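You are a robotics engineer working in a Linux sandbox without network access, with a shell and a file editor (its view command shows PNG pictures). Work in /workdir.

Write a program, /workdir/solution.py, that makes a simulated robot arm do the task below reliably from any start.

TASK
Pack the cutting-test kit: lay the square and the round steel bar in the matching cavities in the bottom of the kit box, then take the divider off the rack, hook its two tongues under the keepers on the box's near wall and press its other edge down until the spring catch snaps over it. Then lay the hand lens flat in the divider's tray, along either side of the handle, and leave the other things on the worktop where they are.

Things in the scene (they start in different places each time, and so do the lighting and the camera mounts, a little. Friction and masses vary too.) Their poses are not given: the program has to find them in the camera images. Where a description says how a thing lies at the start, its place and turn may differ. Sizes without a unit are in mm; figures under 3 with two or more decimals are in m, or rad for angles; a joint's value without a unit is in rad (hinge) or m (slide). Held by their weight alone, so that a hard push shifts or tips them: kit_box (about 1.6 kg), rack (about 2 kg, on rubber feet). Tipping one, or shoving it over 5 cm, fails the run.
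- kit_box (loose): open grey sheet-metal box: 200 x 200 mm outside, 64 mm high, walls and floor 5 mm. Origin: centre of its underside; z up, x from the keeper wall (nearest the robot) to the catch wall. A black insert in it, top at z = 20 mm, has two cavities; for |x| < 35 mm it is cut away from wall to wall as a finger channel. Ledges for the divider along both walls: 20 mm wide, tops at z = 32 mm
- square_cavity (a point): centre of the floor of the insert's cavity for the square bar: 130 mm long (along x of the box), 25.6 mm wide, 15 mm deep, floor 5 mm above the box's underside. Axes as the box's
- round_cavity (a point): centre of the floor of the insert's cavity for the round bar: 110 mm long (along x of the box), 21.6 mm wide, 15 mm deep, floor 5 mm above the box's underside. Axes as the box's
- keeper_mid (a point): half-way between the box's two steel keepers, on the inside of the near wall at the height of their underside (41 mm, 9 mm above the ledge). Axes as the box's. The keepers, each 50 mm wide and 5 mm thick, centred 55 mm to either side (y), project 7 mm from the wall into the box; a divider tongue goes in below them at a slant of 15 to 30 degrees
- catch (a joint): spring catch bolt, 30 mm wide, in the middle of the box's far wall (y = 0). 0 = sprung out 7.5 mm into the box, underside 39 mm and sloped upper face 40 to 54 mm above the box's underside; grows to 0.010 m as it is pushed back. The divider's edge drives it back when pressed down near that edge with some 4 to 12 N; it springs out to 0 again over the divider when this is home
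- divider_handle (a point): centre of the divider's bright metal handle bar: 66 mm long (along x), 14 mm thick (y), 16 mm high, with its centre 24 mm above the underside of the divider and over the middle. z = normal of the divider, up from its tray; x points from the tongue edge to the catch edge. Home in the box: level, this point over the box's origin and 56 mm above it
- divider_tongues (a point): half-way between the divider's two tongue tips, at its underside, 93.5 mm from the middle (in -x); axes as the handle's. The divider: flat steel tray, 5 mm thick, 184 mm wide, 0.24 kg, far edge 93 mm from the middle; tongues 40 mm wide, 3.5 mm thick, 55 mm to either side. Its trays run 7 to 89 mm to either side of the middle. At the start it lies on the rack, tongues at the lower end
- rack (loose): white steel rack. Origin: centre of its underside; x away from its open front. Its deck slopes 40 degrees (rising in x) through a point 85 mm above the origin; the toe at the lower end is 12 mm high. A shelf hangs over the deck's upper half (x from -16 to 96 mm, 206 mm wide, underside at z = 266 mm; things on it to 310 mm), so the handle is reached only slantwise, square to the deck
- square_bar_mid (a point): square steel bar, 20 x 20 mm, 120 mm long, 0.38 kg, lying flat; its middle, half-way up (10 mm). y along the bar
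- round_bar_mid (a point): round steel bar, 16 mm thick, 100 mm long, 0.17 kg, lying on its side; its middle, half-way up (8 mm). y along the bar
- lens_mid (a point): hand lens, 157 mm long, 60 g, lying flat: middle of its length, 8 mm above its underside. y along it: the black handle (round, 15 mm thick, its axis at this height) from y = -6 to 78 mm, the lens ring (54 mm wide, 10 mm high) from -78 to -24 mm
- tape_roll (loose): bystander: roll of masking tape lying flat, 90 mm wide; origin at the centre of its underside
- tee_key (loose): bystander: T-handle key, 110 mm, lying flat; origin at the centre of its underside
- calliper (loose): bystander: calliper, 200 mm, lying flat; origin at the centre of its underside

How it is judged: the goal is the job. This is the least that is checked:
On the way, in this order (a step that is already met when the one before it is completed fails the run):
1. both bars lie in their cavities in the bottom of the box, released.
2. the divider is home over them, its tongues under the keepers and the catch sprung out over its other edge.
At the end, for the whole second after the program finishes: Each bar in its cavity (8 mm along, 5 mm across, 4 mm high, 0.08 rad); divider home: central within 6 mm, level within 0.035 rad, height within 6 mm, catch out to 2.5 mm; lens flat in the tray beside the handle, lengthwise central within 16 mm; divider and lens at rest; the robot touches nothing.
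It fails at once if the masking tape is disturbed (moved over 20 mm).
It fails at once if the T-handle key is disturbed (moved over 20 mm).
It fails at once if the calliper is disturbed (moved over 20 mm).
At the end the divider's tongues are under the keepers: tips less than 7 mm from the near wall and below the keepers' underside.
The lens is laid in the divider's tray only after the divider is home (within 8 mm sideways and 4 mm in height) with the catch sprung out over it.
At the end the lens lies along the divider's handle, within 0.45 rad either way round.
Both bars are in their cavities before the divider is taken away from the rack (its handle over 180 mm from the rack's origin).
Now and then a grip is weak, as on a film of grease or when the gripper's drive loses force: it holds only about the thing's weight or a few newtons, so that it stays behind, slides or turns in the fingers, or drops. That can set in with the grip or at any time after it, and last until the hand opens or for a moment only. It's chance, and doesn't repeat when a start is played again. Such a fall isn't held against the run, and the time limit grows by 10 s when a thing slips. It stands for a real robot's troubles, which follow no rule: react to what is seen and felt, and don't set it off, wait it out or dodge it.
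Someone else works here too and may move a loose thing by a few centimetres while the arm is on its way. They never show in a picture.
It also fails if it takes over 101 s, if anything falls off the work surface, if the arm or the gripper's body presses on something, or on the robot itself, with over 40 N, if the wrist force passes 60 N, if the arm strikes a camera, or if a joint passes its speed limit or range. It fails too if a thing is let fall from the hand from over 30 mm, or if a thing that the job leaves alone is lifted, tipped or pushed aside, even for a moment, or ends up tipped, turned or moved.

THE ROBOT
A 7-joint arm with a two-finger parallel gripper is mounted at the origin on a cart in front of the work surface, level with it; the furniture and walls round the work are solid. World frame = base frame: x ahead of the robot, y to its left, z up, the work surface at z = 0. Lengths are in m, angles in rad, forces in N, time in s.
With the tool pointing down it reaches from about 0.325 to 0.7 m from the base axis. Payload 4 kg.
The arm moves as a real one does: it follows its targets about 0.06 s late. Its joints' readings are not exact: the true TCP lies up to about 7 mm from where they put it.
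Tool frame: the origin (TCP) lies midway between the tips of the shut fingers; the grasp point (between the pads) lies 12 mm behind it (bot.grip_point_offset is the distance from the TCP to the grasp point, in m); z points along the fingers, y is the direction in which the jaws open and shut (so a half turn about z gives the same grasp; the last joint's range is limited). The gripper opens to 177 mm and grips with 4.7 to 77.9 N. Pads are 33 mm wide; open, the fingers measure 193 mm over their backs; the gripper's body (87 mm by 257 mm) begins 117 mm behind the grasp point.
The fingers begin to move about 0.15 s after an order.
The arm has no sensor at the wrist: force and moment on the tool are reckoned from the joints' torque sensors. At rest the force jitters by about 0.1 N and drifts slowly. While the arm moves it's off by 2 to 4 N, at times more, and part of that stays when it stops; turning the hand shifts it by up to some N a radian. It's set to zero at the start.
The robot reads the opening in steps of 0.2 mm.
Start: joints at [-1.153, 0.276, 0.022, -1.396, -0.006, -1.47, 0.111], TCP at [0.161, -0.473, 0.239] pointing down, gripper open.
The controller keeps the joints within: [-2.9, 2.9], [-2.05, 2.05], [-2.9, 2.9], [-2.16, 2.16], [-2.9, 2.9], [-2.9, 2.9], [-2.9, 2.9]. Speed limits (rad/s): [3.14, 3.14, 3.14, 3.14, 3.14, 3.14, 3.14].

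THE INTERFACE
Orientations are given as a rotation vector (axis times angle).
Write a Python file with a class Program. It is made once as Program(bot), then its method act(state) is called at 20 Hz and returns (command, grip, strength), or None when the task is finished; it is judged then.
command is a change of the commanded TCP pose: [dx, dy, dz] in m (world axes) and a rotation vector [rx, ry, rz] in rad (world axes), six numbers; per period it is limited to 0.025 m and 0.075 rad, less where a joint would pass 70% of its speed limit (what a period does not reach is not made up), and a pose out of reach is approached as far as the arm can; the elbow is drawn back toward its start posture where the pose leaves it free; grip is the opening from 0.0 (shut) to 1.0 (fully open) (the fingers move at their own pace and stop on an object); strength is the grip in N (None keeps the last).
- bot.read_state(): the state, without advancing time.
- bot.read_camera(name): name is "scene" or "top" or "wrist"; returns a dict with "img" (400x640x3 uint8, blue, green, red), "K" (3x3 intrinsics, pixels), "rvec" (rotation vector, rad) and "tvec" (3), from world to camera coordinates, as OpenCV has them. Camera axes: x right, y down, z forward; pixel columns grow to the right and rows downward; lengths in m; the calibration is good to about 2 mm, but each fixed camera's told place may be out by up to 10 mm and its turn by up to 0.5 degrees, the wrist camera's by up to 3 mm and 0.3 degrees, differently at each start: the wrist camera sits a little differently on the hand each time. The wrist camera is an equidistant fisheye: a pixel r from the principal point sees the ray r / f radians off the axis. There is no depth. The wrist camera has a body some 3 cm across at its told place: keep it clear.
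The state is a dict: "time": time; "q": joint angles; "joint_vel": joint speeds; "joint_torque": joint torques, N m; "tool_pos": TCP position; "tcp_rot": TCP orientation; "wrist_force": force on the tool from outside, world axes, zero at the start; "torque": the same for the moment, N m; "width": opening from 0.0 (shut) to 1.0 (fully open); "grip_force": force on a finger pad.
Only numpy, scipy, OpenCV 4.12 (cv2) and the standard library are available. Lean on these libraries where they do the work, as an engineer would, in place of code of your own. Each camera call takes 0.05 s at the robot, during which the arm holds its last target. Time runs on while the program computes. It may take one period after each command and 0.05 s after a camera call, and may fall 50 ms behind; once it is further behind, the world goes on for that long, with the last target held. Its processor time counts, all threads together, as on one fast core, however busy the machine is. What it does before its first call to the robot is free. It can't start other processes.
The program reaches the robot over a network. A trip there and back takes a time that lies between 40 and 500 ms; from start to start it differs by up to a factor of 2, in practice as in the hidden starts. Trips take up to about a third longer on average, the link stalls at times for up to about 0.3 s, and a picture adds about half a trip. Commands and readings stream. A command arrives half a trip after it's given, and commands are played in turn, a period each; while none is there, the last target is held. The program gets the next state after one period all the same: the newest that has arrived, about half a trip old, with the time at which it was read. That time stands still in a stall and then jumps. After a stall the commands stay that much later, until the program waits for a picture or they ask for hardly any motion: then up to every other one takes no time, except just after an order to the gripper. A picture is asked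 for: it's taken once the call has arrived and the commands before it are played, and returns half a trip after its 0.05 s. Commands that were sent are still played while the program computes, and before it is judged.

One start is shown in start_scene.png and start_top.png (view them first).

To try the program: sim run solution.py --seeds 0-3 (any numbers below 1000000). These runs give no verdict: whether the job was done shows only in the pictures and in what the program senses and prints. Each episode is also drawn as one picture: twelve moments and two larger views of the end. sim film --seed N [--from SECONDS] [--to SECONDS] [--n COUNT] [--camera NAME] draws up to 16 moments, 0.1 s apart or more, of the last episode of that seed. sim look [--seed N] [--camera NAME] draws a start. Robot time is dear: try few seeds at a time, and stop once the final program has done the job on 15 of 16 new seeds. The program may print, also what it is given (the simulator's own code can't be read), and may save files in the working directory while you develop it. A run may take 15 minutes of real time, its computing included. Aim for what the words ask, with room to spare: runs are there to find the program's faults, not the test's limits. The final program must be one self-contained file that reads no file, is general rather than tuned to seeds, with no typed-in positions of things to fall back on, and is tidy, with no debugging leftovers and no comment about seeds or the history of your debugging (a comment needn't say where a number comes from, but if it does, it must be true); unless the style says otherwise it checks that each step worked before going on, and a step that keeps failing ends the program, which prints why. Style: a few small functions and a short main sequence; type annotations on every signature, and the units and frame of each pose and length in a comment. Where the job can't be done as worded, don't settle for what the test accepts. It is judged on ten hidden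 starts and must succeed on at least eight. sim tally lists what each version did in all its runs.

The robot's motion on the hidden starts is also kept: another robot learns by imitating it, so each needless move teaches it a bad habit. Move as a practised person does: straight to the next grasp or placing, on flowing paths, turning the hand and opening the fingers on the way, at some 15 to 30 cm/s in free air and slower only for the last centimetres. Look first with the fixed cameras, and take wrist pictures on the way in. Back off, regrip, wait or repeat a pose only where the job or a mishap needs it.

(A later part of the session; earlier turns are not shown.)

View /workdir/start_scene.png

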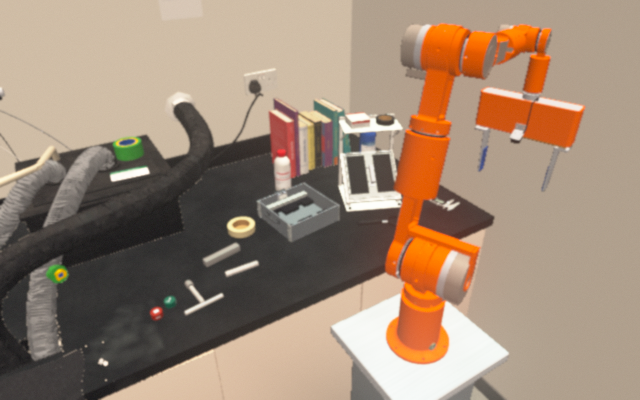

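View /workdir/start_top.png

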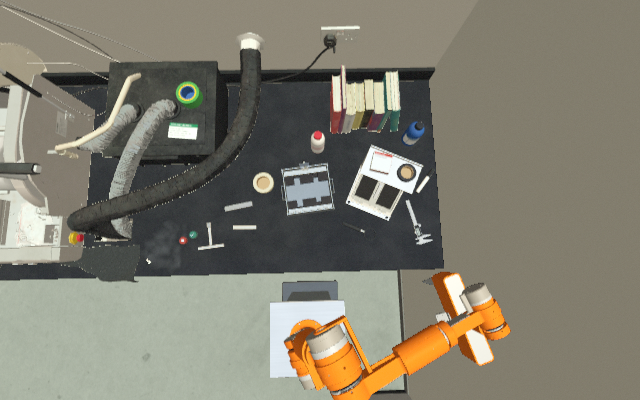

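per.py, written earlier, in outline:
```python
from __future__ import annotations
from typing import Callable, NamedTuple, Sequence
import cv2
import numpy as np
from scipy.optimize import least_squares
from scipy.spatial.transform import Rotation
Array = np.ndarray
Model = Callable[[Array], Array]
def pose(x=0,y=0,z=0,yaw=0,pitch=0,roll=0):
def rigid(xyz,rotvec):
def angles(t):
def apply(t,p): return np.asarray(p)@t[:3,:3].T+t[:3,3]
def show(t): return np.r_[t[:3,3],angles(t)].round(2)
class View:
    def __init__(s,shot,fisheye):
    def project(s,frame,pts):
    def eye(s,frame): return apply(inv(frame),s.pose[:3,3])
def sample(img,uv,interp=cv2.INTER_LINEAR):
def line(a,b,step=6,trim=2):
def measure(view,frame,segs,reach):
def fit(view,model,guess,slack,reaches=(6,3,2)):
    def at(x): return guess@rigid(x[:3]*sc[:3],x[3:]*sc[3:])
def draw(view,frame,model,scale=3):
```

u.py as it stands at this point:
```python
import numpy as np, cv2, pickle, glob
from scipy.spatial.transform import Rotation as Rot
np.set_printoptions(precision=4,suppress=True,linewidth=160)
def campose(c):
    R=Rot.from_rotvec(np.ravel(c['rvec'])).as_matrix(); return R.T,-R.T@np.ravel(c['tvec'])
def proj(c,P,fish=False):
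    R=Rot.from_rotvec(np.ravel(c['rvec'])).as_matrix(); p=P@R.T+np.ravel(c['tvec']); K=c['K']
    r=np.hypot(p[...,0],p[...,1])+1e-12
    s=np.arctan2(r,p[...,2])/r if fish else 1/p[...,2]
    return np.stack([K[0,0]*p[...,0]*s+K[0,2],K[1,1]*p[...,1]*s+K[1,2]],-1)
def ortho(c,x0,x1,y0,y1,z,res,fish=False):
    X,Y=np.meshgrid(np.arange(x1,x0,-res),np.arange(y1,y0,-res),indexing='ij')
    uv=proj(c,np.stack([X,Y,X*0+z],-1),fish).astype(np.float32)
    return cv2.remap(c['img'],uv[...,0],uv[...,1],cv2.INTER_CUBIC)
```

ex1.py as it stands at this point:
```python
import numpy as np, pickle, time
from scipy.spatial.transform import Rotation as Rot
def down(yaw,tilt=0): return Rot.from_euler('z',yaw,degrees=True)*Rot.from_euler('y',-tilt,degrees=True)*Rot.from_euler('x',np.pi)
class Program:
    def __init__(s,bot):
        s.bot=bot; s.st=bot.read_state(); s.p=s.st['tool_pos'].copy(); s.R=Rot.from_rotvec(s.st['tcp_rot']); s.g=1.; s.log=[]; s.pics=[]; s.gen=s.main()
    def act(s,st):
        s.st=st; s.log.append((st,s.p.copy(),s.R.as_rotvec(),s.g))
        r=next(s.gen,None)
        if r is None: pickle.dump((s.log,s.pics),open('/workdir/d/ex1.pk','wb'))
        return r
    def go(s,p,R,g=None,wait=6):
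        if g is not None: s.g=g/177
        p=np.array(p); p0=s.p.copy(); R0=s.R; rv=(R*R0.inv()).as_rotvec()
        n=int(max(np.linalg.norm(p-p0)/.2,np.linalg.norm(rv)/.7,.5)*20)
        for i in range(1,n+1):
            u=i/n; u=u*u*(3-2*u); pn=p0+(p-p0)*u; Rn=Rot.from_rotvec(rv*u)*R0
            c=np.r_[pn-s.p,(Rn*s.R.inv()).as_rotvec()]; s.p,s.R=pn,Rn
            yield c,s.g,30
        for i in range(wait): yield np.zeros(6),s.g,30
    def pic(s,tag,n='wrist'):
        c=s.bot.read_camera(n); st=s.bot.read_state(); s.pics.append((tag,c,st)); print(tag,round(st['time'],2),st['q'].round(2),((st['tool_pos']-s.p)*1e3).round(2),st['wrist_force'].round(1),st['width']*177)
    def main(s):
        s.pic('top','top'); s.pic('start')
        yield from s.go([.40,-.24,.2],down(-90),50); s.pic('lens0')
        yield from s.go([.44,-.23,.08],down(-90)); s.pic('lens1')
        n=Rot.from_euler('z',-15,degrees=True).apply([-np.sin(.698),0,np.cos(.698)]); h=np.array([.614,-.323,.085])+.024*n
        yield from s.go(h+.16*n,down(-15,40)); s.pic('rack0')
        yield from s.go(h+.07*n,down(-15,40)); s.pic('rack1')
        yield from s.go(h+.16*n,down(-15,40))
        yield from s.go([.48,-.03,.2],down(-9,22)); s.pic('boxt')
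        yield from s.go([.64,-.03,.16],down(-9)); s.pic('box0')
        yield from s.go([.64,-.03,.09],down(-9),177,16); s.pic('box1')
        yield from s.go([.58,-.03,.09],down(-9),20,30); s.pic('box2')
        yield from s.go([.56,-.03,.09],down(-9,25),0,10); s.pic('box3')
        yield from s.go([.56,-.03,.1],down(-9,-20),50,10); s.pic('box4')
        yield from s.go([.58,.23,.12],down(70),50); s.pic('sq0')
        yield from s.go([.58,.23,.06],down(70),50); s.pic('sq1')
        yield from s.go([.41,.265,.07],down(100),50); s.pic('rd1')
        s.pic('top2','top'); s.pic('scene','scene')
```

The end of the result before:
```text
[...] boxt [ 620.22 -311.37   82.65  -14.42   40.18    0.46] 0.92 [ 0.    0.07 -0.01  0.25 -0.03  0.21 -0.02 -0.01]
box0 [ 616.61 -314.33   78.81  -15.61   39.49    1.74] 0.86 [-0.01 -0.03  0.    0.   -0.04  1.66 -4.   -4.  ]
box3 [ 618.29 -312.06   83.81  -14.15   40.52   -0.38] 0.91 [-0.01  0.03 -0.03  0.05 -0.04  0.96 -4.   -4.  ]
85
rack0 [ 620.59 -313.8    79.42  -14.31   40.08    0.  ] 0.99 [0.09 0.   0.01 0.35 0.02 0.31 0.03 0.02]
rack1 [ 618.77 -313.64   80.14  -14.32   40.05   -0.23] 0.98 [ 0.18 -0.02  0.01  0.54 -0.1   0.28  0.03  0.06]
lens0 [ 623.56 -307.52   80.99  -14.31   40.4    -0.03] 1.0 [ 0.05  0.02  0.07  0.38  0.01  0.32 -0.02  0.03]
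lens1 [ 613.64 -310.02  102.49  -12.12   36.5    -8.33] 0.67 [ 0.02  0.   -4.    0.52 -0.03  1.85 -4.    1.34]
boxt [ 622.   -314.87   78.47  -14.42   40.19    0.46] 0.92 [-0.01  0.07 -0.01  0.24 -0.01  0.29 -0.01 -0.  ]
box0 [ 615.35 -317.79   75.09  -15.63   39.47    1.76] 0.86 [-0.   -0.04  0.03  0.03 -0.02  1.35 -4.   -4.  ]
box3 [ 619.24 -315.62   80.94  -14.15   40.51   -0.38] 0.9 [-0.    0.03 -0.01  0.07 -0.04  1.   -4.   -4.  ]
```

```bash
cd /workdir; cat > m3.py <<'E'
from per import *
import pickle,glob
np.set_printoptions(precision=2,suppress=True,linewidth=170)
def parts(w,t=3,L=66,i=0,z0=0):
    out=[]
    for s in(1,-1):
        yi,yo=s*(w/2+i),s*(w/2+t)
        E=[((16.5,yi,z0),(-16.5,yi,z0)),((-16.5,yi,z0),(-16.5,yi,-L)),((-16.5,yo,-L),(16.5,yo,-L)),((16.5,yo,-L),(16.5,yo,z0))]
        out+=[line(*(e if s>0 else e[::-1]),trim=4) for e in E]
    return out
D=[pickle.load(open(f,'rb')) for f in sorted(glob.glob('d/s*.pk'))]
import sys
par=[float(a) for a in sys.argv[1:]]
R=[];X=[]
for d in D:
    v=View(d['wrist'],True); b,g,r=cv2.split(v.bgr.astype(np.float32)); v.grey=np.clip(b-r,0,70)*2
    T0=rigid(d['st']['tool_pos']*1e3,d['st']['tcp_rot'])
    m=lambda e:np.vstack(parts(177,*par))
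    T,q,f=fit(v,m,T0,(2,2,2,.15,.15,.15),(8,4,2))
    X.append(show(inv(T0)@T)); R.append([np.median(measure(v,T,s,5)[2]) for s in parts(177,*par)]); print(X[-1],round(q,2),np.array(R[-1]))
print(np.mean(X,0),np.std(X,0),np.mean(R,0))
cv2.imwrite('v.png',draw(v,T,m)[600:1000,400:1700])
E
python3 m3.py 3 66 0 0
```

View /workdir/v.png

```text
[-2.5  -1.35 -2.36 -0.3   0.01 -0.01] 0.5 [ 2.37  4.86  3.95 -0.04  0.06  3.32  0.05  0.06]
[-3.17  0.26 -8.13 -0.95 -0.01  0.08] 0.5 [-0.14  4.68 -6.   -0.03 -3.98  3.26 -0.05  0.07]
[-1.25  1.3  -5.18  0.01  0.03  0.01] 0.5 [ 0.03  4.44 -2.5   0.03 -0.01  3.74 -6.   -0.02]
[-3.71  0.35 -7.69 -0.54 -0.01 -0.  ] 0.49 [-0.05  4.65 -4.86 -0.05 -4.16  3.53 -0.06  0.07]
[ 0.72  0.46 -6.82 -0.58 -0.01  0.  ] 0.5 [-0.04  4.84 -5.49 -0.06 -4.59  3.11 -0.03  0.07]
[-0.83 -0.31 -5.64 -0.91  0.01  0.02] 0.5 [-0.01  4.79 -5.5  -0.04 -4.26  3.15 -0.03  0.05]
[-1.5   0.84 -4.72 -0.01  0.04 -0.01] 0.5 [ 0.03  4.35 -1.27  0.    0.04  3.79 -2.5   0.  ]
[-1.63  0.3  -9.76 -0.9   0.01  0.03] 0.5 [-0.29  4.46 -6.   -0.04 -4.51  2.93 -0.06  0.13]
[-1.3   0.85 -8.52 -0.77 -0.07  0.02] 0.5 [-0.06  4.73 -6.   -0.04 -4.49  3.34 -0.04  0.07]
[-2.17  0.7  -4.82  0.28  0.01 -0.08] 0.5 [ 0.08  4.48 -6.    0.05  0.04  3.91 -6.   -0.04]
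[-2.95 -0.79 -8.94 -0.1   0.    0.04] 0.5 [-3.5   4.72  0.03 -0.02 -3.29  3.66  0.02  0.03]
[-3.84  0.85 -6.84 -0.66 -0.01 -0.03] 0.49 [-0.02  4.44 -5.04 -0.04 -4.36  3.34 -0.04  0.07]
[-1.37  1.31 -9.04 -0.7  -0.07 -0.01] 0.5 [-0.04  4.76 -5.76 -0.06 -4.54  3.1  -0.02  0.07]
[-0.41  0.89 -5.69  0.06  0.01 -0.01] 0.5 [ 0.05  4.27 -1.75  0.04 -0.02  3.82 -6.   -0.01]
[-1.85  0.4  -6.73 -0.43 -0.    0.  ] [1.24 0.74 2.02 0.4  0.03 0.04] [-0.12  4.6  -3.73 -0.02 -2.72  3.43 -1.48  0.04]
```

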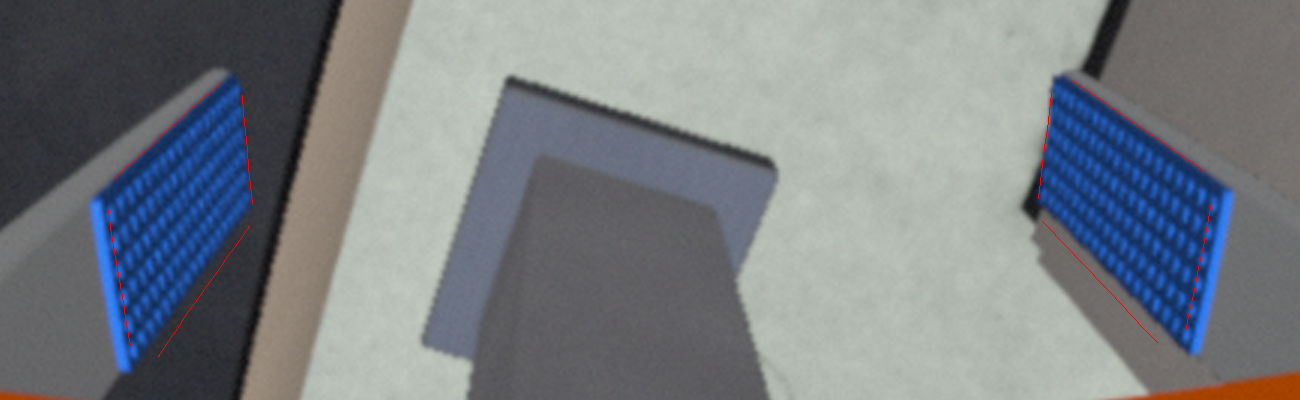

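```bash
cd /workdir; cat > m3.py <<'E'
from per import *
import pickle,glob
np.set_printoptions(precision=2,suppress=True,linewidth=170)
def parts(w,xf=15,xr=-15,z0=0,L=66,i=1,t=3):
    out=[]
    for s in(1,-1):
        yi,yo=s*(w/2+i),s*(w/2+t)
        E=[((xf,yi,z0),(xr,yi,z0)),((xr,yi,z0),(xr,yi,-L)),((xr,yo,-L),(xf,yo,-L)),((xf,yo,-L),(xf,yo,z0))]
        out+=[line(*(e if s>0 else e[::-1]),trim=4) for e in E]
    return out
def prep(c,st):
    v=View(c,True); b,g,r=cv2.split(v.bgr.astype(np.float32)); v.grey=np.clip(b-r,0,70)*2
    return v,rigid(st['tool_pos']*1e3,st['tcp_rot']),st['width']*177
D=[pickle.load(open(f,'rb')) for f in sorted(glob.glob('d/s*.pk'))]
S=[prep(d['wrist'],d['st']) for d in D]
log,pics=pickle.load(open('d/ex1.pk','rb'))
S2=[prep(c,st) for t,c,st in pics if t in('box2','box4','box1')]
M=inv(S[0][1])@S[0][0].pose
S2=[(v,v.pose@inv(M),w) for v,_,w in S2]
par=np.array([15,-15,0,70,1,3.]); X=np.zeros((14,6))
for reach in(8,5,3,2):
    obs=[]
    for k,(v,T0,w) in enumerate(S+S2):
        k=k if k<14 else 0
        mid,n,off,c,free=measure(v,T0@rigid(X[k,:3],X[k,3:]*.00175),np.vstack(parts(w,*par)),reach); obs.append((v,T0,w,k,mid+n*off[:,None],n,c>8))
    cnt=[len(s) for s in parts(177,*par)]
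    def P(w,p):
        out=[]
        for s,c in zip(parts(w,*p),cnt):
            u=(np.arange(c)+.5)[:,None]/c; out.append(s[0,0]+u*(s[-1,1]-s[0,0]))
        return np.vstack(out)
    def res(z):
        p=z[:6];X=z[6:].reshape(14,6)
        return np.concatenate([((v.project(T0@rigid(X[k,:3],X[k,3:]*.00175),P(w,p))-q)*n).sum(1)[ok]/.3 for v,T0,w,k,q,n,ok in obs]+[X.ravel()/1.2])
    r=least_squares(res,np.r_[par,X.ravel()],loss='soft_l1',max_nfev=15); par=r.x[:6]; X=r.x[6:].reshape(14,6); print(par,np.std(r.fun))
print(X,X.mean(0),X.std(0))
v,T0,w=S[13]
cv2.imwrite('v.png',draw(v,T0@rigid(X[13,:3],X[13,3:]*.00175),lambda e:np.vstack(parts(w,*par)))[600:1000,400:1700])
E
python3 m3.py
```

View /workdir/v.png

```text
[ 14.8  -14.42  -4.39  76.81  -0.34   2.84] 2.634120401348843
[ 14.88 -14.19  -5.72  77.6   -0.54   2.76] 2.7578534845059086
[ 14.86 -14.29  -5.48  77.54  -0.44   2.78] 1.8312449467672547
[ 14.84 -14.35  -5.36  77.5   -0.4    2.81] 1.0339895061059565
[[-1.45  1.85 -0.15  2.85 -0.09  1.89]
 [-1.14  1.83 -0.17  0.99 -0.07 -1.42]
 [ 0.54  1.19 -0.8  -0.08 -0.44 -0.6 ]
 [-1.71  1.79  0.81 -2.22  0.01  1.03]
 [ 2.63  2.06  1.44 -1.93 -0.08  0.61]
 [ 1.1   1.28  2.54 -0.89 -0.67 -1.88]
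 [ 0.21  0.59 -0.52 -1.77 -1.18 -1.94]
 [ 0.25  2.01 -1.75 -0.18 -0.33 -0.96]
 [ 0.71  2.5  -0.4  -1.23  0.81 -0.06]
 [-0.37  0.46 -0.22 -2.86 -0.24  0.85]
 [-1.12 -0.72  2.13 -0.26 -0.07 -1.25]
 [-1.89  2.38  1.57 -3.25 -0.18  0.16]
 [ 0.62  2.98 -0.86 -2.32  0.81  0.19]
 [ 1.37  0.81 -1.51 -0.2  -0.15  0.28]] [-0.02  1.5   0.15 -0.95 -0.13 -0.22] [1.27 0.94 1.29 1.58 0.49 1.11]
```

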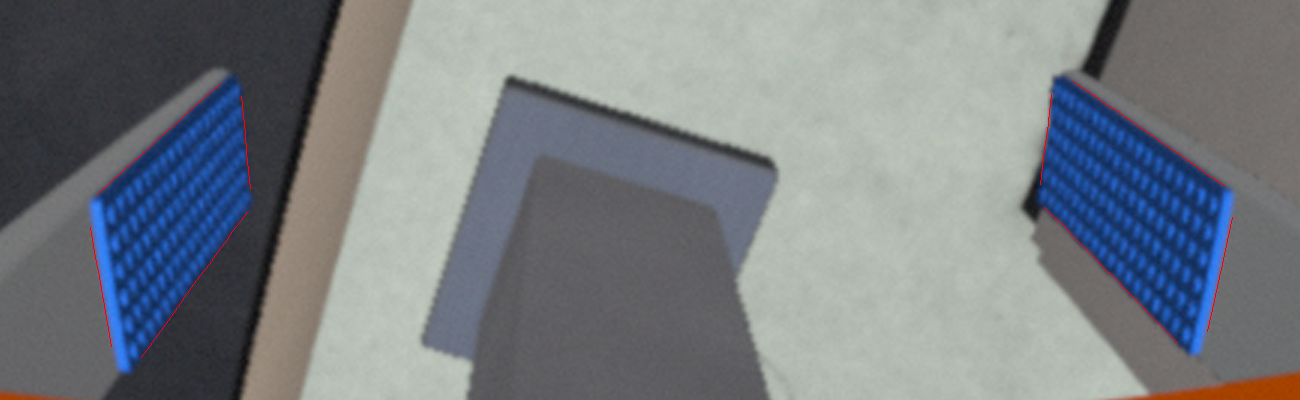

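```bash
cd /workdir; cat > fk.py <<'E'
from per import *
import pickle
np.set_printoptions(precision=2,suppress=True,linewidth=170)
log,pics=pickle.load(open('d/ex1.pk','rb'))
Q=np.array([s['q'] for s,*_ in log]); T=np.array([rigid(s['tool_pos']*1e3,s['tcp_rot']) for s,*_ in log])
# wrist point: offset L along tool z ; shoulder height h; distance vs q4
def res(p):
    h,L,a,b=p; w=T[:,:3,3]-L*T[:,:3,2]-(0,0,h)
    return np.linalg.norm(w,axis=1)-np.sqrt(a*a+b*b+2*a*b*np.cos(Q[:,3]))
r=least_squares(res,[340,350,410,390]); print(r.x,np.std(r.fun))
E
python3 fk.py
cat > ex2.py <<'E'
exec(open('/workdir/ex1.py').read().replace('ex1.pk','ex2.pk').split('    def main')[0]+'''
    def main(s):
        s.pic('start')
        yield from s.go([.42,-.2,.2],down(-30),20,0)
        yield from s.go([.643,-.024,.12],down(-7.7),20,0)
        yield from s.go([.643,-.024,.014],down(-7.7),20,10); s.pic('a')
        f0=s.st['wrist_force'][2]
        while s.st['wrist_force'][2]-f0<8:
            s.p[2]-=.0004; yield np.array([0,0,-.0004,0,0,0]),s.g,30
        for i in range(20): yield np.zeros(6),s.g,30
        s.pic('b')
        for i in range(20):
            if s.st['wrist_force'][2]-f0>35: break
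            s.p[2]-=.0002; yield np.array([0,0,-.0002,0,0,0]),s.g,30
        s.pic('c')
        yield from s.go([.643,-.024,.02],down(-7.7),20,10); s.pic('d')
''')
E
sim run ex2.py --seeds 0;  python3 -c "
from u import *
log,pics=pickle.load(open('d/ex2.pk','rb'))
for st,p,r,g in log[85:]:
    print(round(st['time'],3),(p*1e3).round(2),(st['tool_pos']*1e3).round(2),st['wrist_force'].round(1))"
```

```text
[178.09 336.05 511.59 312.08] 7.8045283204142715
seed 0: ran (11.18 s)
  peaks (forces smoothed over 0.04 s; joint_speed as a share of its limit): {'wrist_N': 28.86, 'joint_speed': 0.22}
  printed:
    start 0.13 [-1.15  0.28  0.03 -1.4  -0.   -1.47  0.11] [-0.01 -0.02  0.02] [ 0.1 -0.2 -0. ] 176.97605411499435
    a 4.6 [-0.09  0.7   0.23 -1.35 -0.17 -1.12  0.3 ] [-3.19 -1.15  1.56] [-5.  -1.3 -0.3] 20.01077790304397
    b 7.52 [-0.03  0.72  0.13 -1.33 -0.1  -1.09  0.25] [-2.7  -1.79  4.08] [-5.9  0.4  9.6] 20.01077790304397
    c 8.68 [-0.02  0.72  0.11 -1.33 -0.09 -1.09  0.23] [-2.55 -1.86  7.86] [-11.5   1.4  27.7] 20.01077790304397
    d 9.85 [-0.01  0.71  0.1  -1.31 -0.08 -1.13  0.23] [-2.73 -1.71  1.59] [-4.4 -2.7 -1.1] 20.01077790304397
seed 0 drawn, picture: /workdir/pics/film_16_0.png
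1 run
4.383 [643. -24.  14.] [639.68 -23.23  15.6 ] [-6.3 -1.7 -3. ]
4.433 [643. -24.  14.] [639.31 -23.97  15.37] [-5.1 -0.3 -2.5]
4.65 [643.  -24.   13.6] [639.96 -25.28  15.58] [-5.9 -1.5 -0.7]
4.7 [643.  -24.   13.2] [640.05 -25.27  15.62] [-5.9 -0.9 -0.4]
4.75 [643.  -24.   12.8] [640.14 -25.45  15.47] [-5.6 -1.6 -0.9]
4.8 [643.  -24.   12.4] [640.18 -25.71  15.07] [-6.1 -1.  -1.4]
4.85 [643. -24.  12.] [640.14 -25.88  14.63] [-5.4 -1.7 -1.2]
4.9 [643.  -24.   11.6] [640.12 -25.98  14.18] [-5.6 -1.  -1.5]
4.95 [643.  -24.   11.2] [640.16 -25.98  13.79] [-5.5 -0.6 -2.1]
5.0 [643.  -24.   10.8] [640.19 -25.92  13.4 ] [-6.3 -1.1 -2.1]
5.05 [643.  -24.   10.4] [640.2  -25.87  13.  ] [-5.4 -1.1 -1.1]
5.1 [643. -24.  10.] [640.22 -25.86  12.6 ] [-5.9 -1.3 -0.8]
5.15 [643.  -24.    9.6] [640.23 -25.81  12.22] [-6.3 -1.9 -0.7]
5.2 [643.  -24.    9.2] [640.24 -25.79  11.81] [-6.6 -2.3 -0. ]
5.25 [643.  -24.    8.8] [640.25 -25.78  11.43] [-6.2 -2.5 -0.1]
5.3 [643.  -24.    8.4] [640.25 -25.76  11.05] [-5.1 -1.4 -0.6]
5.35 [643. -24.   8.] [640.24 -25.76  10.63] [-5.6 -0.9 -0.6]
5.4 [643.  -24.    7.6] [640.26 -25.76  10.24] [-5.2 -1.  -0.7]
5.45 [643.  -24.    7.2] [640.27 -25.74   9.85] [-5.3 -1.9  0. ]
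5.5 [643.  -24.    6.8] [640.27 -25.73   9.45] [-5.  -1.7 -0.9]
5.55 [643.  -24.    6.4] [640.25 -25.73   9.04] [-4.7 -1.4 -0.5]
5.6 [643. -24.   6.] [640.27 -25.72   8.67] [-5.5 -1.1 -0.5]
5.65 [643.  -24.    5.6] [640.25 -25.73   8.23] [-5.8 -1.4 -0.8]
5.7 [643.  -24.    5.2] [640.27 -25.73   7.86] [-5.  -2.2 -1.5]
5.75 [643.  -24.    4.8] [640.26 -25.74   7.44] [-4.2 -1.7 -0.2]
5.8 [643.  -24.    4.4] [640.27 -25.74   7.04] [-5.1 -0.8 -1.1]
5.85 [643. -24.   4.] [640.26 -25.72   6.64] [-4.6 -0.1 -1.2]
5.9 [643.  -24.    3.6] [640.27 -25.74   6.26] [-4.5 -1.4 -0.7]
5.95 [643.  -24.    3.2] [640.26 -25.74   5.85] [-3.9 -1.7 -1.3]
6.0 [643.  -24.    2.8] [640.26 -25.77   5.45] [-4.  -0.6 -0.8]
6.05 [643.  -24.    2.4] [640.26 -25.74   5.04] [-5.  -0.4 -0.9]
6.1 [643. -24.   2.] [640.27 -25.76   4.65] [-4.7  0.7 -2. ]
6.15 [643.  -24.    1.6] [640.26 -25.76   4.26] [-4.2  0.2 -1.2]
6.2 [643.  -24.    1.2] [640.26 -25.75   4.22] [-4.3  0.1  1.5]
6.25 [643.  -24.    0.8] [640.27 -25.76   4.19] [-4.4 -0.   2.5]
6.3 [643.  -24.    0.4] [640.23 -25.74   4.14] [-4.4  0.1  4.1]
6.35 [643. -24.   0.] [640.25 -25.75   4.14] [-4.6  0.6  6.3]
6.4 [643. -24.   0.] [640.27 -25.77   4.12] [-5.1  0.1  8.5]
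6.45 [643. -24.   0.] [640.3 -25.8   4.1] [-5.7  0.4 10.2]
6.5 [643. -24.   0.] [640.3  -25.76   4.1 ] [-5.9  0.4 10.2]
6.55 [643. -24.   0.] [640.29 -25.77   4.09] [-5.9  0.3  9.8]
6.6 [643. -24.   0.] [640.31 -25.78   4.1 ] [-5.9  0.3  9.8]
6.65 [643. -24.   0.] [640.3  -25.78   4.1 ] [-5.9  0.3  9.6]
6.7 [643. -24.   0.] [640.29 -25.77   4.09] [-5.9  0.5  9.7]
6.75 [643. -24.   0.] [640.31 -25.77   4.11] [-5.9  0.5  9.8]
6.8 [643. -24.   0.] [640.32 -25.76   4.1 ] [-6.   0.5  9.7]
6.85 [643. -24.   0.] [640.3  -25.77   4.09] [-6.   0.4  9.6]
6.9 [643. -24.   0.] [640.31 -25.78   4.09] [-6.1  0.4  9.8]
6.95 [643. -24.   0.] [640.3  -25.78   4.09] [-6.1  0.5  9.7]
7.0 [643. -24.   0.] [640.29 -25.8    4.08] [-6.1  0.6  9.6]
7.05 [643. -24.   0.] [640.31 -25.8    4.1 ] [-6.1  0.4  9.6]
7.1 [643. -24.   0.] [640.31 -25.79   4.08] [-6.2  0.6  9.6]
7.15 [643. -24.   0.] [640.3  -25.78   4.09] [-6.3  0.5  9.6]
7.2 [643. -24.   0.] [640.29 -25.77   4.07] [-6.1  0.7  9.6]
7.25 [643. -24.   0.] [640.3  -25.81   4.09] [-6.1  0.5  9.5]
7.3 [643. -24.   0.] [640.29 -25.8    4.08] [-6.1  0.5  9.5]
7.35 [643. -24.   0.] [640.32 -25.78   4.09] [-6.1  0.6  9.6]
7.567 [643.  -24.   -0.2] [640.31 -25.78   4.08] [-5.9  0.5  9.6]
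7.617 [643.  -24.   -0.4] [640.31 -25.8    4.09] [-5.8  0.6  9.6]
7.667 [643.  -24.   -0.6] [640.32 -25.8    4.07] [-5.7  0.8 10.2]
7.717 [643.  -24.   -0.8] [640.31 -25.8    4.06] [-5.9  0.9 11.1]
7.767 [643. -24.  -1.] [640.33 -25.81   4.05] [-6.1  1.2 12.2]
7.817 [643.  -24.   -1.2] [640.34 -25.79   4.04] [-6.4  0.9 13.2]
7.867 [643.  -24.   -1.4] [640.33 -25.78   4.01] [-6.5  1.1 14.3]
7.917 [643.  -24.   -1.6] [640.35 -25.81   4.02] [-6.6  1.5 15. ]
7.967 [643.  -24.   -1.8] [640.35 -25.81   3.99] [-7.2  1.  15.9]
8.017 [643. -24.  -2.] [640.37 -25.84   3.99] [-7.4  1.1 17. ]
8.067 [643.  -24.   -2.2] [640.36 -25.82   3.98] [-7.6  1.4 17.8]
8.117 [643.  -24.   -2.4] [640.38 -25.83   3.98] [-7.7  1.6 18.7]
8.167 [643.  -24.   -2.6] [640.38 -25.83   3.97] [-8.1  1.6 19.5]
8.217 [643.  -24.   -2.8] [640.39 -25.82   3.94] [-8.6  1.5 20.7]
8.267 [643. -24.  -3.] [640.39 -25.84   3.94] [-9.2  1.5 21.6]
8.317 [643.  -24.   -3.2] [640.39 -25.83   3.91] [-9.5  1.5 22.9]
8.367 [643.  -24.   -3.4] [640.41 -25.85   3.91] [-9.7  1.  23.7]
8.417 [643.  -24.   -3.6] [640.44 -25.85   3.91] [-10.5   1.3  24.7]
8.467 [643.  -24.   -3.8] [640.43 -25.85   3.9 ] [-10.5   1.3  25.5]
8.517 [643. -24.  -4.] [640.43 -25.85   3.9 ] [-10.7   1.3  26.4]
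8.733 [643.   -24.    -3.33] [640.45 -25.83   3.87] [-11.4   1.4  27.8]
8.783 [643.  -24.   -1.5] [640.46 -25.86   3.88] [-11.4   1.4  27.7]
8.833 [643.   -24.     1.18] [640.46 -25.82   3.89] [-12.    1.4  26.7]
8.883 [643.   -24.     4.45] [640.48 -25.84   3.93] [-12.3   1.3  23.5]
8.933 [643. -24.   8.] [640.44 -25.81   4.02] [-9.4 -0.  14.9]
8.983 [643.   -24.    11.55] [640.31 -25.82   4.19] [-5.5 -2.4  3.7]
9.033 [643.   -24.    14.82] [640.29 -25.66   4.68] [-5.7 -2.9 -1.6]
9.083 [643.  -24.   17.5] [639.94 -25.76   7.15] [-6.7 -1.9 -1.2]
9.133 [643.   -24.    19.33] [639.79 -25.9   10.84] [-5.4 -0.3 -1.2]
9.183 [643. -24.  20.] [640.09 -25.99  14.6 ] [-4.8 -1.6  0.8]
9.233 [643. -24.  20.] [640.39 -25.93  17.69] [-6.  -1.1 -0.7]
9.283 [643. -24.  20.] [640.53 -25.88  19.67] [-4.8 -1.1  1.3]
9.333 [643. -24.  20.] [640.49 -25.84  20.45] [-4.1 -0.4 -0.2]
9.383 [643. -24.  20.] [640.27 -25.78  20.6 ] [-3.6 -0.2 -1.7]
9.433 [643. -24.  20.] [640.19 -25.74  20.73] [-4.7 -0.8 -1.7]
9.483 [643. -24.  20.] [640.12 -25.72  20.86] [-3.7 -1.1 -2. ]
9.533 [643. -24.  20.] [640.06 -25.72  20.98] [-3.6 -1.3 -2.1]
9.583 [643. -24.  20.] [640.08 -25.75  21.12] [-4.7 -1.2 -1.5]
9.633 [643. -24.  20.] [640.21 -25.71  21.3 ] [-4.7 -1.4 -1.7]
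9.683 [643. -24.  20.] [640.26 -25.74  21.43] [-4.8 -2.5 -1.4]
```

```bash
cd /workdir; cat > m4.py <<'E'
src=open('m1.py').read().replace('ex1.pk','ex2.pk').replace('yr=-43','yr=-42').split('res={}')[0]
exec(src)
for t,c,st in pics[1:]:
    v=V[t]; T=pose(641,-25,0,-7.7)
    T,q,f=fit(v,model,T,(5,5,5,.2,.2,2)); Tt=rigid(st['tool_pos']*1e3,st['tcp_rot'])
    print(t,show(T),q,f,'tool in box',show(inv(T)@Tt))
    if t=='b': cv2.imwrite('v.png',draw(v,T,model,2))
E
python3 m4.py
cat > fk.py <<'E'
from per import *
import pickle
np.set_printoptions(precision=2,suppress=True,linewidth=170)
def fk(p,Q):
    T=np.tile(np.eye(4),(len(Q),1,1))
    for i in range(7):
        ax=np.array([(0,0,1),(0,1,0),(0,0,1),(0,-1,0),(0,0,1),(0,-1,0),(0,0,1)][i])*SG[i]
        A=np.tile(np.eye(4),(len(Q),1,1)); A[:,:3,:3]=Rotation.from_rotvec(Q[:,i:i+1]*ax).as_matrix(); A[:,:3,3]=p[3*i:3*i+3]; T=T@A
    return T@rigid(p[21:24],p[24:27])
SG=[1]*7
if __name__=='__main__':
    log,pics=pickle.load(open('d/ex1.pk','rb')); log=log[::4]
    Q=np.array([s['q'] for s,*_ in log]); T=np.array([rigid(s['tool_pos']*1e3,s['tcp_rot']) for s,*_ in log])
    p0=np.zeros(27); p0[[5,11,17,23]]=340,400,400,300; p0[26]=3.14
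    def res(p):
        F=fk(p,Q); return np.r_[(F-T)[:,:3,3].ravel(),300*(F-T)[:,:3,:3].ravel(),(p-p0)*1e-3]
    r=least_squares(res,p0); print(r.x.reshape(-1,3),np.std(r.fun)); np.save('d/fk.npy',r.x)
    print(show(fk(r.x,np.array([[-1.153, 0.276, 0.022, -1.396, -0.006, -1.47, 0.111]]))[0]),show(T[0]))
E
python3 fk.py
```

View /workdir/v.png

```text
a [640.02 -26.34   0.21  -7.77  -0.74   0.3 ] 0.9190751445086706 0.7935779816513762 tool in box [ -0.56   1.23  15.34  -0.09   0.84 179.52]
b [639.99 -26.57   0.19  -7.75  -0.72   0.34] 0.8959537572254336 0.7935779816513762 tool in box [  0.15   0.84   3.89  -0.02   0.85 179.45]
c [640.   -26.58   0.13  -7.75  -0.65   0.27] 0.9017341040462428 0.7935779816513762 tool in box [  0.3    0.8    3.72   0.38   0.83 179.49]
d [640.11 -26.46   0.19  -7.71  -0.68   0.25] 0.8947368421052632 0.7844036697247706 tool in box [ -0.2    0.86  21.4   -0.21   0.81 179.59]
[[  0.     0.   -53.05]
 [ -0.    32.8  286.95]
 [  0.    32.8   24.29]
 [ -0.   -32.89 424.29]
 [  0.   -32.89 -12.35]
 [  0.   -26.32 387.65]
 [ -0.   -26.32  44.38]
 [ -0.    -0.   344.38]
 [  0.     0.     3.14]] 0.0037133702166204895
[ 161.21 -473.24  238.44  -71.17   -0.02  180.  ] [ 164.18 -471.48  236.85  -70.93   -0.13 -179.84]
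```

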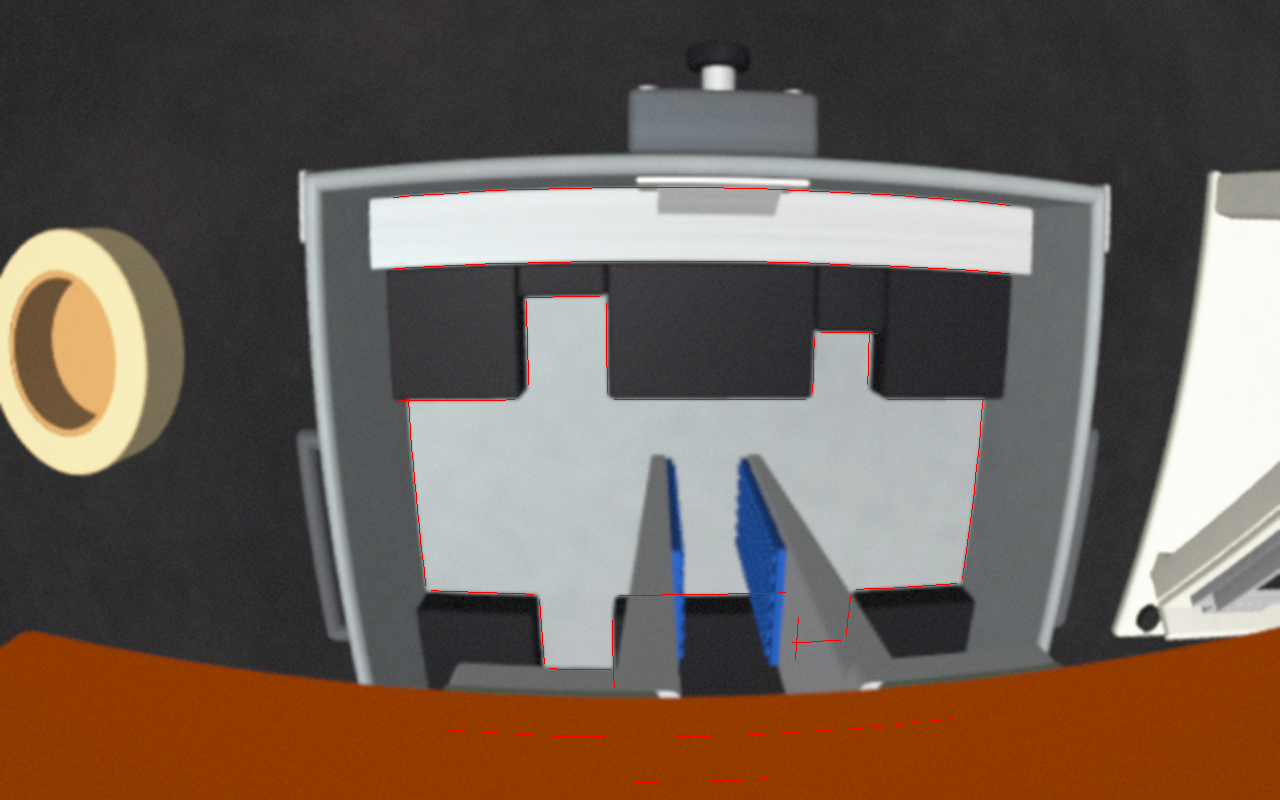

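```bash
cd /workdir; cat >> per.py <<'E'

def outline(corners,step=6):
    return np.vstack([line(a,b,step) for a,b in zip(corners,[*corners[1:],corners[0]])])
def cuts(a,b,n,trim=.1):
    p=np.linspace(a,b,2)[0]+np.linspace(trim,1-trim,n+1)[:,None]*np.subtract(b,a); return np.stack([p[:-1],p[1:]],1)
def wall(eye,a,b,z0,z1):
    d=np.subtract(b,a); e=eye[:2]-a
    z=z0 if d[0]*e[1]-d[1]*e[0]>0 else z1
    return line((*a,z),(*b,z))
def box_edges(eye):
    half=[(35,-95),(35,-52.8),(55,-52.8),(55,-31.2),(35,-31.2),(35,29.2),(65,29.2),(65,54.8),(35,54.8),(35,95)]
    ring=half+[(-x,y) for x,y in half[::-1]]
    return np.vstack([wall(eye,a,b,5,20) for a,b in zip(ring,ring[1:]+ring[:1])]+[line((75,90,32),(75,-90,32)),line((-75,-90,32),(-75,90,32))])
def div_edges(eye):
    return np.vstack([outline([(-67.6,a,5.3),(-67.6,b,5.3),(83.3,b,5.3),(83.3,a,5.3)]) for a,b in((15,83.5),(-83.5,-15))])
def rod(eye,x0,x1,w,rnd):
    r=w/2
    if rnd:
        turn=pose(roll=np.degrees(np.arctan2(-eye[1],eye[2]))); zl=zr=0
    else:
        turn=np.eye(4); zl=-r if eye[1]>r else r; zr=-r if eye[1]<-r else r
    zf=-r if eye[0]>x1 else r; zb=-r if eye[0]<x0 else r; t=.3 if rnd else .15
    return apply(turn,np.vstack([cuts((x0,-r,zr),(x1,-r,zr),10,.03),cuts((x1,-r,zf),(x1,r,zf),5,t),cuts((x1,r,zl),(x0,r,zl),10,.03),cuts((x0,r,zb),(x0,-r,zb),5,t)]))
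sq=lambda e:rod(e,-60,60,20,False)
rd=lambda e:rod(e,-50,50,16,True)
def lens(e): return np.vstack([rod(e,6,24,8,True),cuts((-78,7.5,0),(6,7.5,0),6),cuts((6,-7.5,0),(-78,-7.5,0),6)])
def search(view,model,guess,radius,yaws,size,soft=10):
    eye=view.pose[:3,3]; c=guess[:3,3]
    res=max(np.linalg.norm(eye-c)/view.k[0,0]*.75,2.0)
    h=int(size/res); m=h+int(radius/res); g=np.arange(-m,m+1)*res
    X,Y=np.meshgrid(g,g); uv=view.project(pose(*c),np.dstack([X,Y,0*X]))
    im=cv2.GaussianBlur(sample(cv2.cvtColor(view.bgr,cv2.COLOR_BGR2GRAY).astype(np.float32),uv),(0,0),.8)
    grad=np.dstack([cv2.Sobel(im,-1,1,0),cv2.Sobel(im,-1,0,1)])/8
    grad*=(cv2.erode(sample(view.free,uv,cv2.INTER_NEAREST),np.ones((5,5)))/(np.linalg.norm(grad,axis=2)+soft))[...,None]
    out=[]
    for yaw in yaws:
        T=pose(*c,yaw)@pose(*-c)@guess
        p=apply(T,model(view.eye(T))); p=(eye+(p-eye)*(c[2]-eye[2])/(p[...,2:]-eye[2])-c)[...,:2]/res
        t=p[:,1]-p[:,0]; n=t[:,::-1]*(-1,1)/np.linalg.norm(t,axis=1,keepdims=True)
        ij=np.clip(p.mean(1).round().astype(int)+h,0,2*h)
        tem=np.zeros((2*h+1,2*h+1,2),np.float32); np.add.at(tem,(ij[:,1],ij[:,0]),n/len(n))
        _,s,_,loc=cv2.minMaxLoc(cv2.matchTemplate(grad,tem,cv2.TM_CCORR))
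        out.append((s,pose(*(np.array(loc)+h-m)*res)@T))
    return sorted(out,key=lambda a:-a[0])
E
cat > m5.py <<'E'
from per import *
import pickle,glob,time
cv2.setNumThreads(1)
np.set_printoptions(precision=1,suppress=True,linewidth=170)
D=[pickle.load(open(f,'rb')) for f in sorted(glob.glob('d/s*.pk'))]
ims=[];L=[]
for k,d in enumerate(D):
    v=View(d['top'],False); print('seed',k); im=None; l={}
    for name,m,g,ys,size in(('box',box_edges,pose(550,0,0),range(-40,41,5),130),('div',div_edges,pose(550,0,85,0,40),range(-50,51,5),130),('sq',sq,pose(550,0,10),range(0,180,6),70),('rd',rd,pose(550,0,8),range(0,180,6),60),('lens',lens,pose(550,0,8),range(0,360,10),85)):
        t=time.process_time(); o=search(v,m,g,420,ys,size); t=time.process_time()-t
        other=[s for s,T in o if np.linalg.norm(T[:3,3]-o[0][1][:3,3])>40][:1]
        s2,T=search(v,m,o[0][1],30,range(-8,9,2),size)[0]
        T,q,f=fit(v,m,T,(5,5,.5,.1,.1,3),(2,2)); l[name]=T
        print(f'  {name} {o[0][0]:.2f} {s2:.2f} next {other and round(other[0],2)} {t:.2f}s',show(T),round(q,2))
    L.append(l)
pickle.dump(L,open('d/lay.pk','wb'))
E
python3 m5.py
```

```text
seed 0
  box 0.69 0.72 next 0.26 0.88s [612.3   8.7  -0.1   7.5  -0.   -0. ] 0.91
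  div 0.50 0.51 next 0.34 1.16s [ 647.1 -249.3   85.3  -12.    40.     1.9] 0.6
  sq 0.77 0.78 next 0.65 2.61s [435.8 251.5  10.   92.   -0.   -0. ] 1.0
  rd 0.82 0.82 next 0.66 2.71s [491.  206.7   8.   83.8  -0.    0. ] 1.0
  lens 0.55 0.55 next 0.5 3.50s [ 419.8 -191.     8.   -55.5    0.    -0. ] 0.74
seed 1
  box 0.74 0.74 next 0.19 0.64s [643.9 -31.3  -0.   -8.7   0.   -0. ] 0.94
  div 0.50 0.47 next 0.44 0.80s [ 617.  -313.4   88.7  -15.6   40.     2.3] 0.62
  sq 0.78 0.79 next 0.65 2.27s [579.3 234.8  10.   70.2  -0.   -0. ] 1.0
  rd 0.81 0.82 next 0.63 1.98s [407.1 265.1   8.  100.   -0.   -0. ] 1.0
  lens 0.53 0.53 next 0.51 2.61s [ 467.1 -228.5    8.  -111.2    0.    -0. ] 0.76
seed 2
  box 0.67 0.68 next 0.25 0.93s [588.1 -33.9  -0.    1.4  -0.   -0. ] 0.94
  div 0.52 0.50 next 0.4 0.78s [ 590.3 -317.6   86.6  -24.6   40.     0.4] 0.65
  sq 0.78 0.79 next 0.66 1.85s [473.4 239.5  10.  114.6   0.   -0. ] 1.0
  rd 0.82 0.82 next 0.72 1.95s [569.1 281.5   8.   83.4  -0.    0. ] 1.0
  lens 0.53 0.53 next 0.52 2.54s [ 425.4 -213.7    8.   -90.1    0.    -0. ] 0.79
seed 3
  box 0.73 0.75 next 0.26 0.61s [580.3  20.5   0.1  -7.1   0.    0. ] 0.98
  div 0.56 0.53 next 0.23 0.78s [ 643.1 -250.9   88.   -20.2   40.     0.1] 0.63
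  sq 0.78 0.78 next 0.67 1.82s [597.4 246.9  10.   94.3  -0.   -0. ] 1.0
  rd 0.81 0.81 next 0.64 2.43s [409.4 217.8   8.   61.7   0.   -0. ] 1.0
  lens 0.52 0.52 next 0.52 2.58s [429.  396.7   8.  -54.5   0.   -0. ] 0.69
seed 4
  box 0.64 0.65 next 0.26 0.61s [621.7  19.5  -0.1  -3.9  -0.   -0. ] 0.99
  div 0.53 0.52 next 0.26 0.87s [ 602.3 -301.9   85.3  -25.4   40.     0.9] 0.6
  sq 0.77 0.78 next 0.62 2.01s [514.5 227.8  10.  111.5   0.   -0. ] 1.0
  rd 0.81 0.82 next 0.69 1.86s [379.5 330.8   8.   68.6  -0.    0. ] 1.0
  lens 0.52 0.52 next 0.5 2.88s [ 422.9 -161.8    8.   104.4   -0.    -0. ] 0.71
seed 5
  box 0.69 0.73 next 0.25 0.61s [648.7  21.   -0.2  -7.7  -0.   -0. ] 0.99
  div 0.52 0.51 next 0.26 1.14s [ 588.3 -314.5   85.9  -24.2   40.     1.4] 0.64
  sq 0.76 0.79 next 0.64 2.53s [425.5 256.   10.   74.7  -0.    0. ] 1.0
  rd 0.80 0.82 next 0.69 2.14s [545.4 308.5   8.   86.4  -0.    0. ] 1.0
  lens 0.51 0.52 next 0.49 2.82s [ 402.9 -133.8    8.   -55.1    0.     0. ] 0.71
seed 6
  box 0.68 0.68 next 0.21 0.73s [573.8  40.1  -0.1  -4.5  -0.   -0. ] 0.97
  div 0.50 0.47 next 0.27 0.88s [ 651.3 -292.1   86.4   -3.6   39.9    2.9] 0.64
  sq 0.77 0.78 next 0.64 2.07s [444.1 274.6  10.   85.3  -0.   -0. ] 1.0
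  rd 0.82 0.83 next 0.71 2.15s [550.  245.6   8.  103.5   0.    0. ] 1.0
  lens 0.54 0.55 next 0.52 3.75s [390.5 361.2   8.  -77.3   0.   -0. ] 0.71
seed 7
  box 0.64 0.67 next 0.25 0.88s [579.4  -7.9   0.   -1.9  -0.   -0. ] 0.96
  div 0.48 0.49 next 0.21 1.04s [ 607.6 -264.1   85.   -16.    40.    -0.6] 0.68
  sq 0.77 0.77 next 0.63 2.78s [568.9 277.5  10.   95.8  -0.   -0. ] 1.0
  rd 0.81 0.82 next 0.71 2.65s [357.9 299.1   8.  100.6  -0.   -0. ] 1.0
  lens 0.49 0.50 next 0.49 3.64s [ 423.  -178.3    8.   -54.4    0.    -0. ] 0.71
seed 8
  box 0.64 0.64 next 0.23 0.69s [649.  -27.5  -0.1   4.5  -0.    0. ] 0.91
  div 0.50 0.50 next 0.27 1.04s [ 656.  -274.6   85.6   -4.2   40.     1.4] 0.67
  sq 0.77 0.78 next 0.67 2.77s [586.8 215.9  10.  107.8   0.   -0. ] 1.0
  rd 0.80 0.81 next 0.71 2.27s [462.4 253.1   8.   89.1  -0.    0. ] 1.0
  lens 0.53 0.53 next 0.52 3.24s [ 469.6 -195.5    8.   100.2   -0.    -0. ] 0.71
seed 9
  box 0.67 0.68 next 0.27 0.95s [623.5  39.7  -0.1   4.8  -0.   -0. ] 0.94
  div 0.55 0.53 next 0.34 1.18s [ 595.9 -331.9   88.5  -23.2   40.     0.2] 0.69
  sq 0.78 0.79 next 0.66 2.80s [485.8 180.8  10.   76.1  -0.   -0. ] 1.0
  rd 0.80 0.82 next 0.71 2.50s [552.6 245.9   8.   87.2  -0.    0. ] 1.0
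  lens 0.52 0.53 next 0.51 2.82s [ 392.4 -270.1    8.  -104.5    0.     0. ] 0.71
seed 10
  box 0.72 0.73 next 0.19 0.66s [665.2  40.3  -0.1  -6.3  -0.   -0. ] 0.99
  div 0.48 0.46 next 0.21 0.83s [ 628.5 -318.6   86.9  -11.8   40.     1.8] 0.57
  sq 0.76 0.78 next 0.67 2.02s [398.5 265.6  10.  110.5  -0.   -0. ] 1.0
  rd 0.80 0.81 next 0.66 2.30s [544.  255.    8.  109.8   0.    0. ] 1.0
  lens 0.54 0.51 next 0.52 3.24s [ 800.  -370.8    8.   -80.5    0.    -0. ] 0.86
seed 11
  box 0.74 0.76 next 0.25 0.83s [595.5 -22.9  -0.1  -8.   -0.   -0. ] 0.96
  div 0.55 0.54 next 0.31 1.14s [ 557.  -322.5   85.5  -31.4   40.     1.6] 0.69
  sq 0.76 0.78 next 0.67 2.74s [479.4 259.9  10.   99.5  -0.   -0. ] 1.0
  rd 0.81 0.81 next 0.7 2.76s [537.4 206.1   8.   94.6  -0.   -0. ] 1.0
  lens 0.53 0.53 next 0.51 3.79s [ 374.9 -255.1    8.   -88.6    0.     0. ] 0.74
seed 12
  box 0.69 0.70 next 0.25 0.93s [589.5  38.8   0.1  -4.    0.    0. ] 0.97
  div 0.53 0.50 next 0.24 1.12s [ 671.1 -217.9   88.9  -19.4   40.     0.9] 0.67
  sq 0.76 0.77 next 0.66 2.37s [517.8 248.6  10.   94.7  -0.   -0. ] 1.0
  rd 0.78 0.81 next 0.66 2.47s [396.  262.4   8.   92.2  -0.   -0. ] 1.0
  lens 0.50 0.50 next 0.49 3.29s [417.2 347.3   8.   82.4  -0.    0. ] 0.74
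seed 13
  box 0.72 0.73 next 0.25 0.64s [570.2  75.4  -0.1  -5.8  -0.    0. ] 1.0
  div 0.52 0.51 next 0.2 0.79s [ 613.6 -311.5   84.4  -20.1   40.     2. ] 0.68
  sq 0.79 0.79 next 0.66 2.19s [583.4 333.6  10.   95.5  -0.   -0. ] 1.0
  rd 0.82 0.82 next 0.67 2.50s [438.2 269.9   8.   78.1  -0.   -0. ] 1.0
  lens 0.52 0.52 next 0.51 3.27s [ 452.1 -126.1    8.   -86.3    0.    -0. ] 0.71
```

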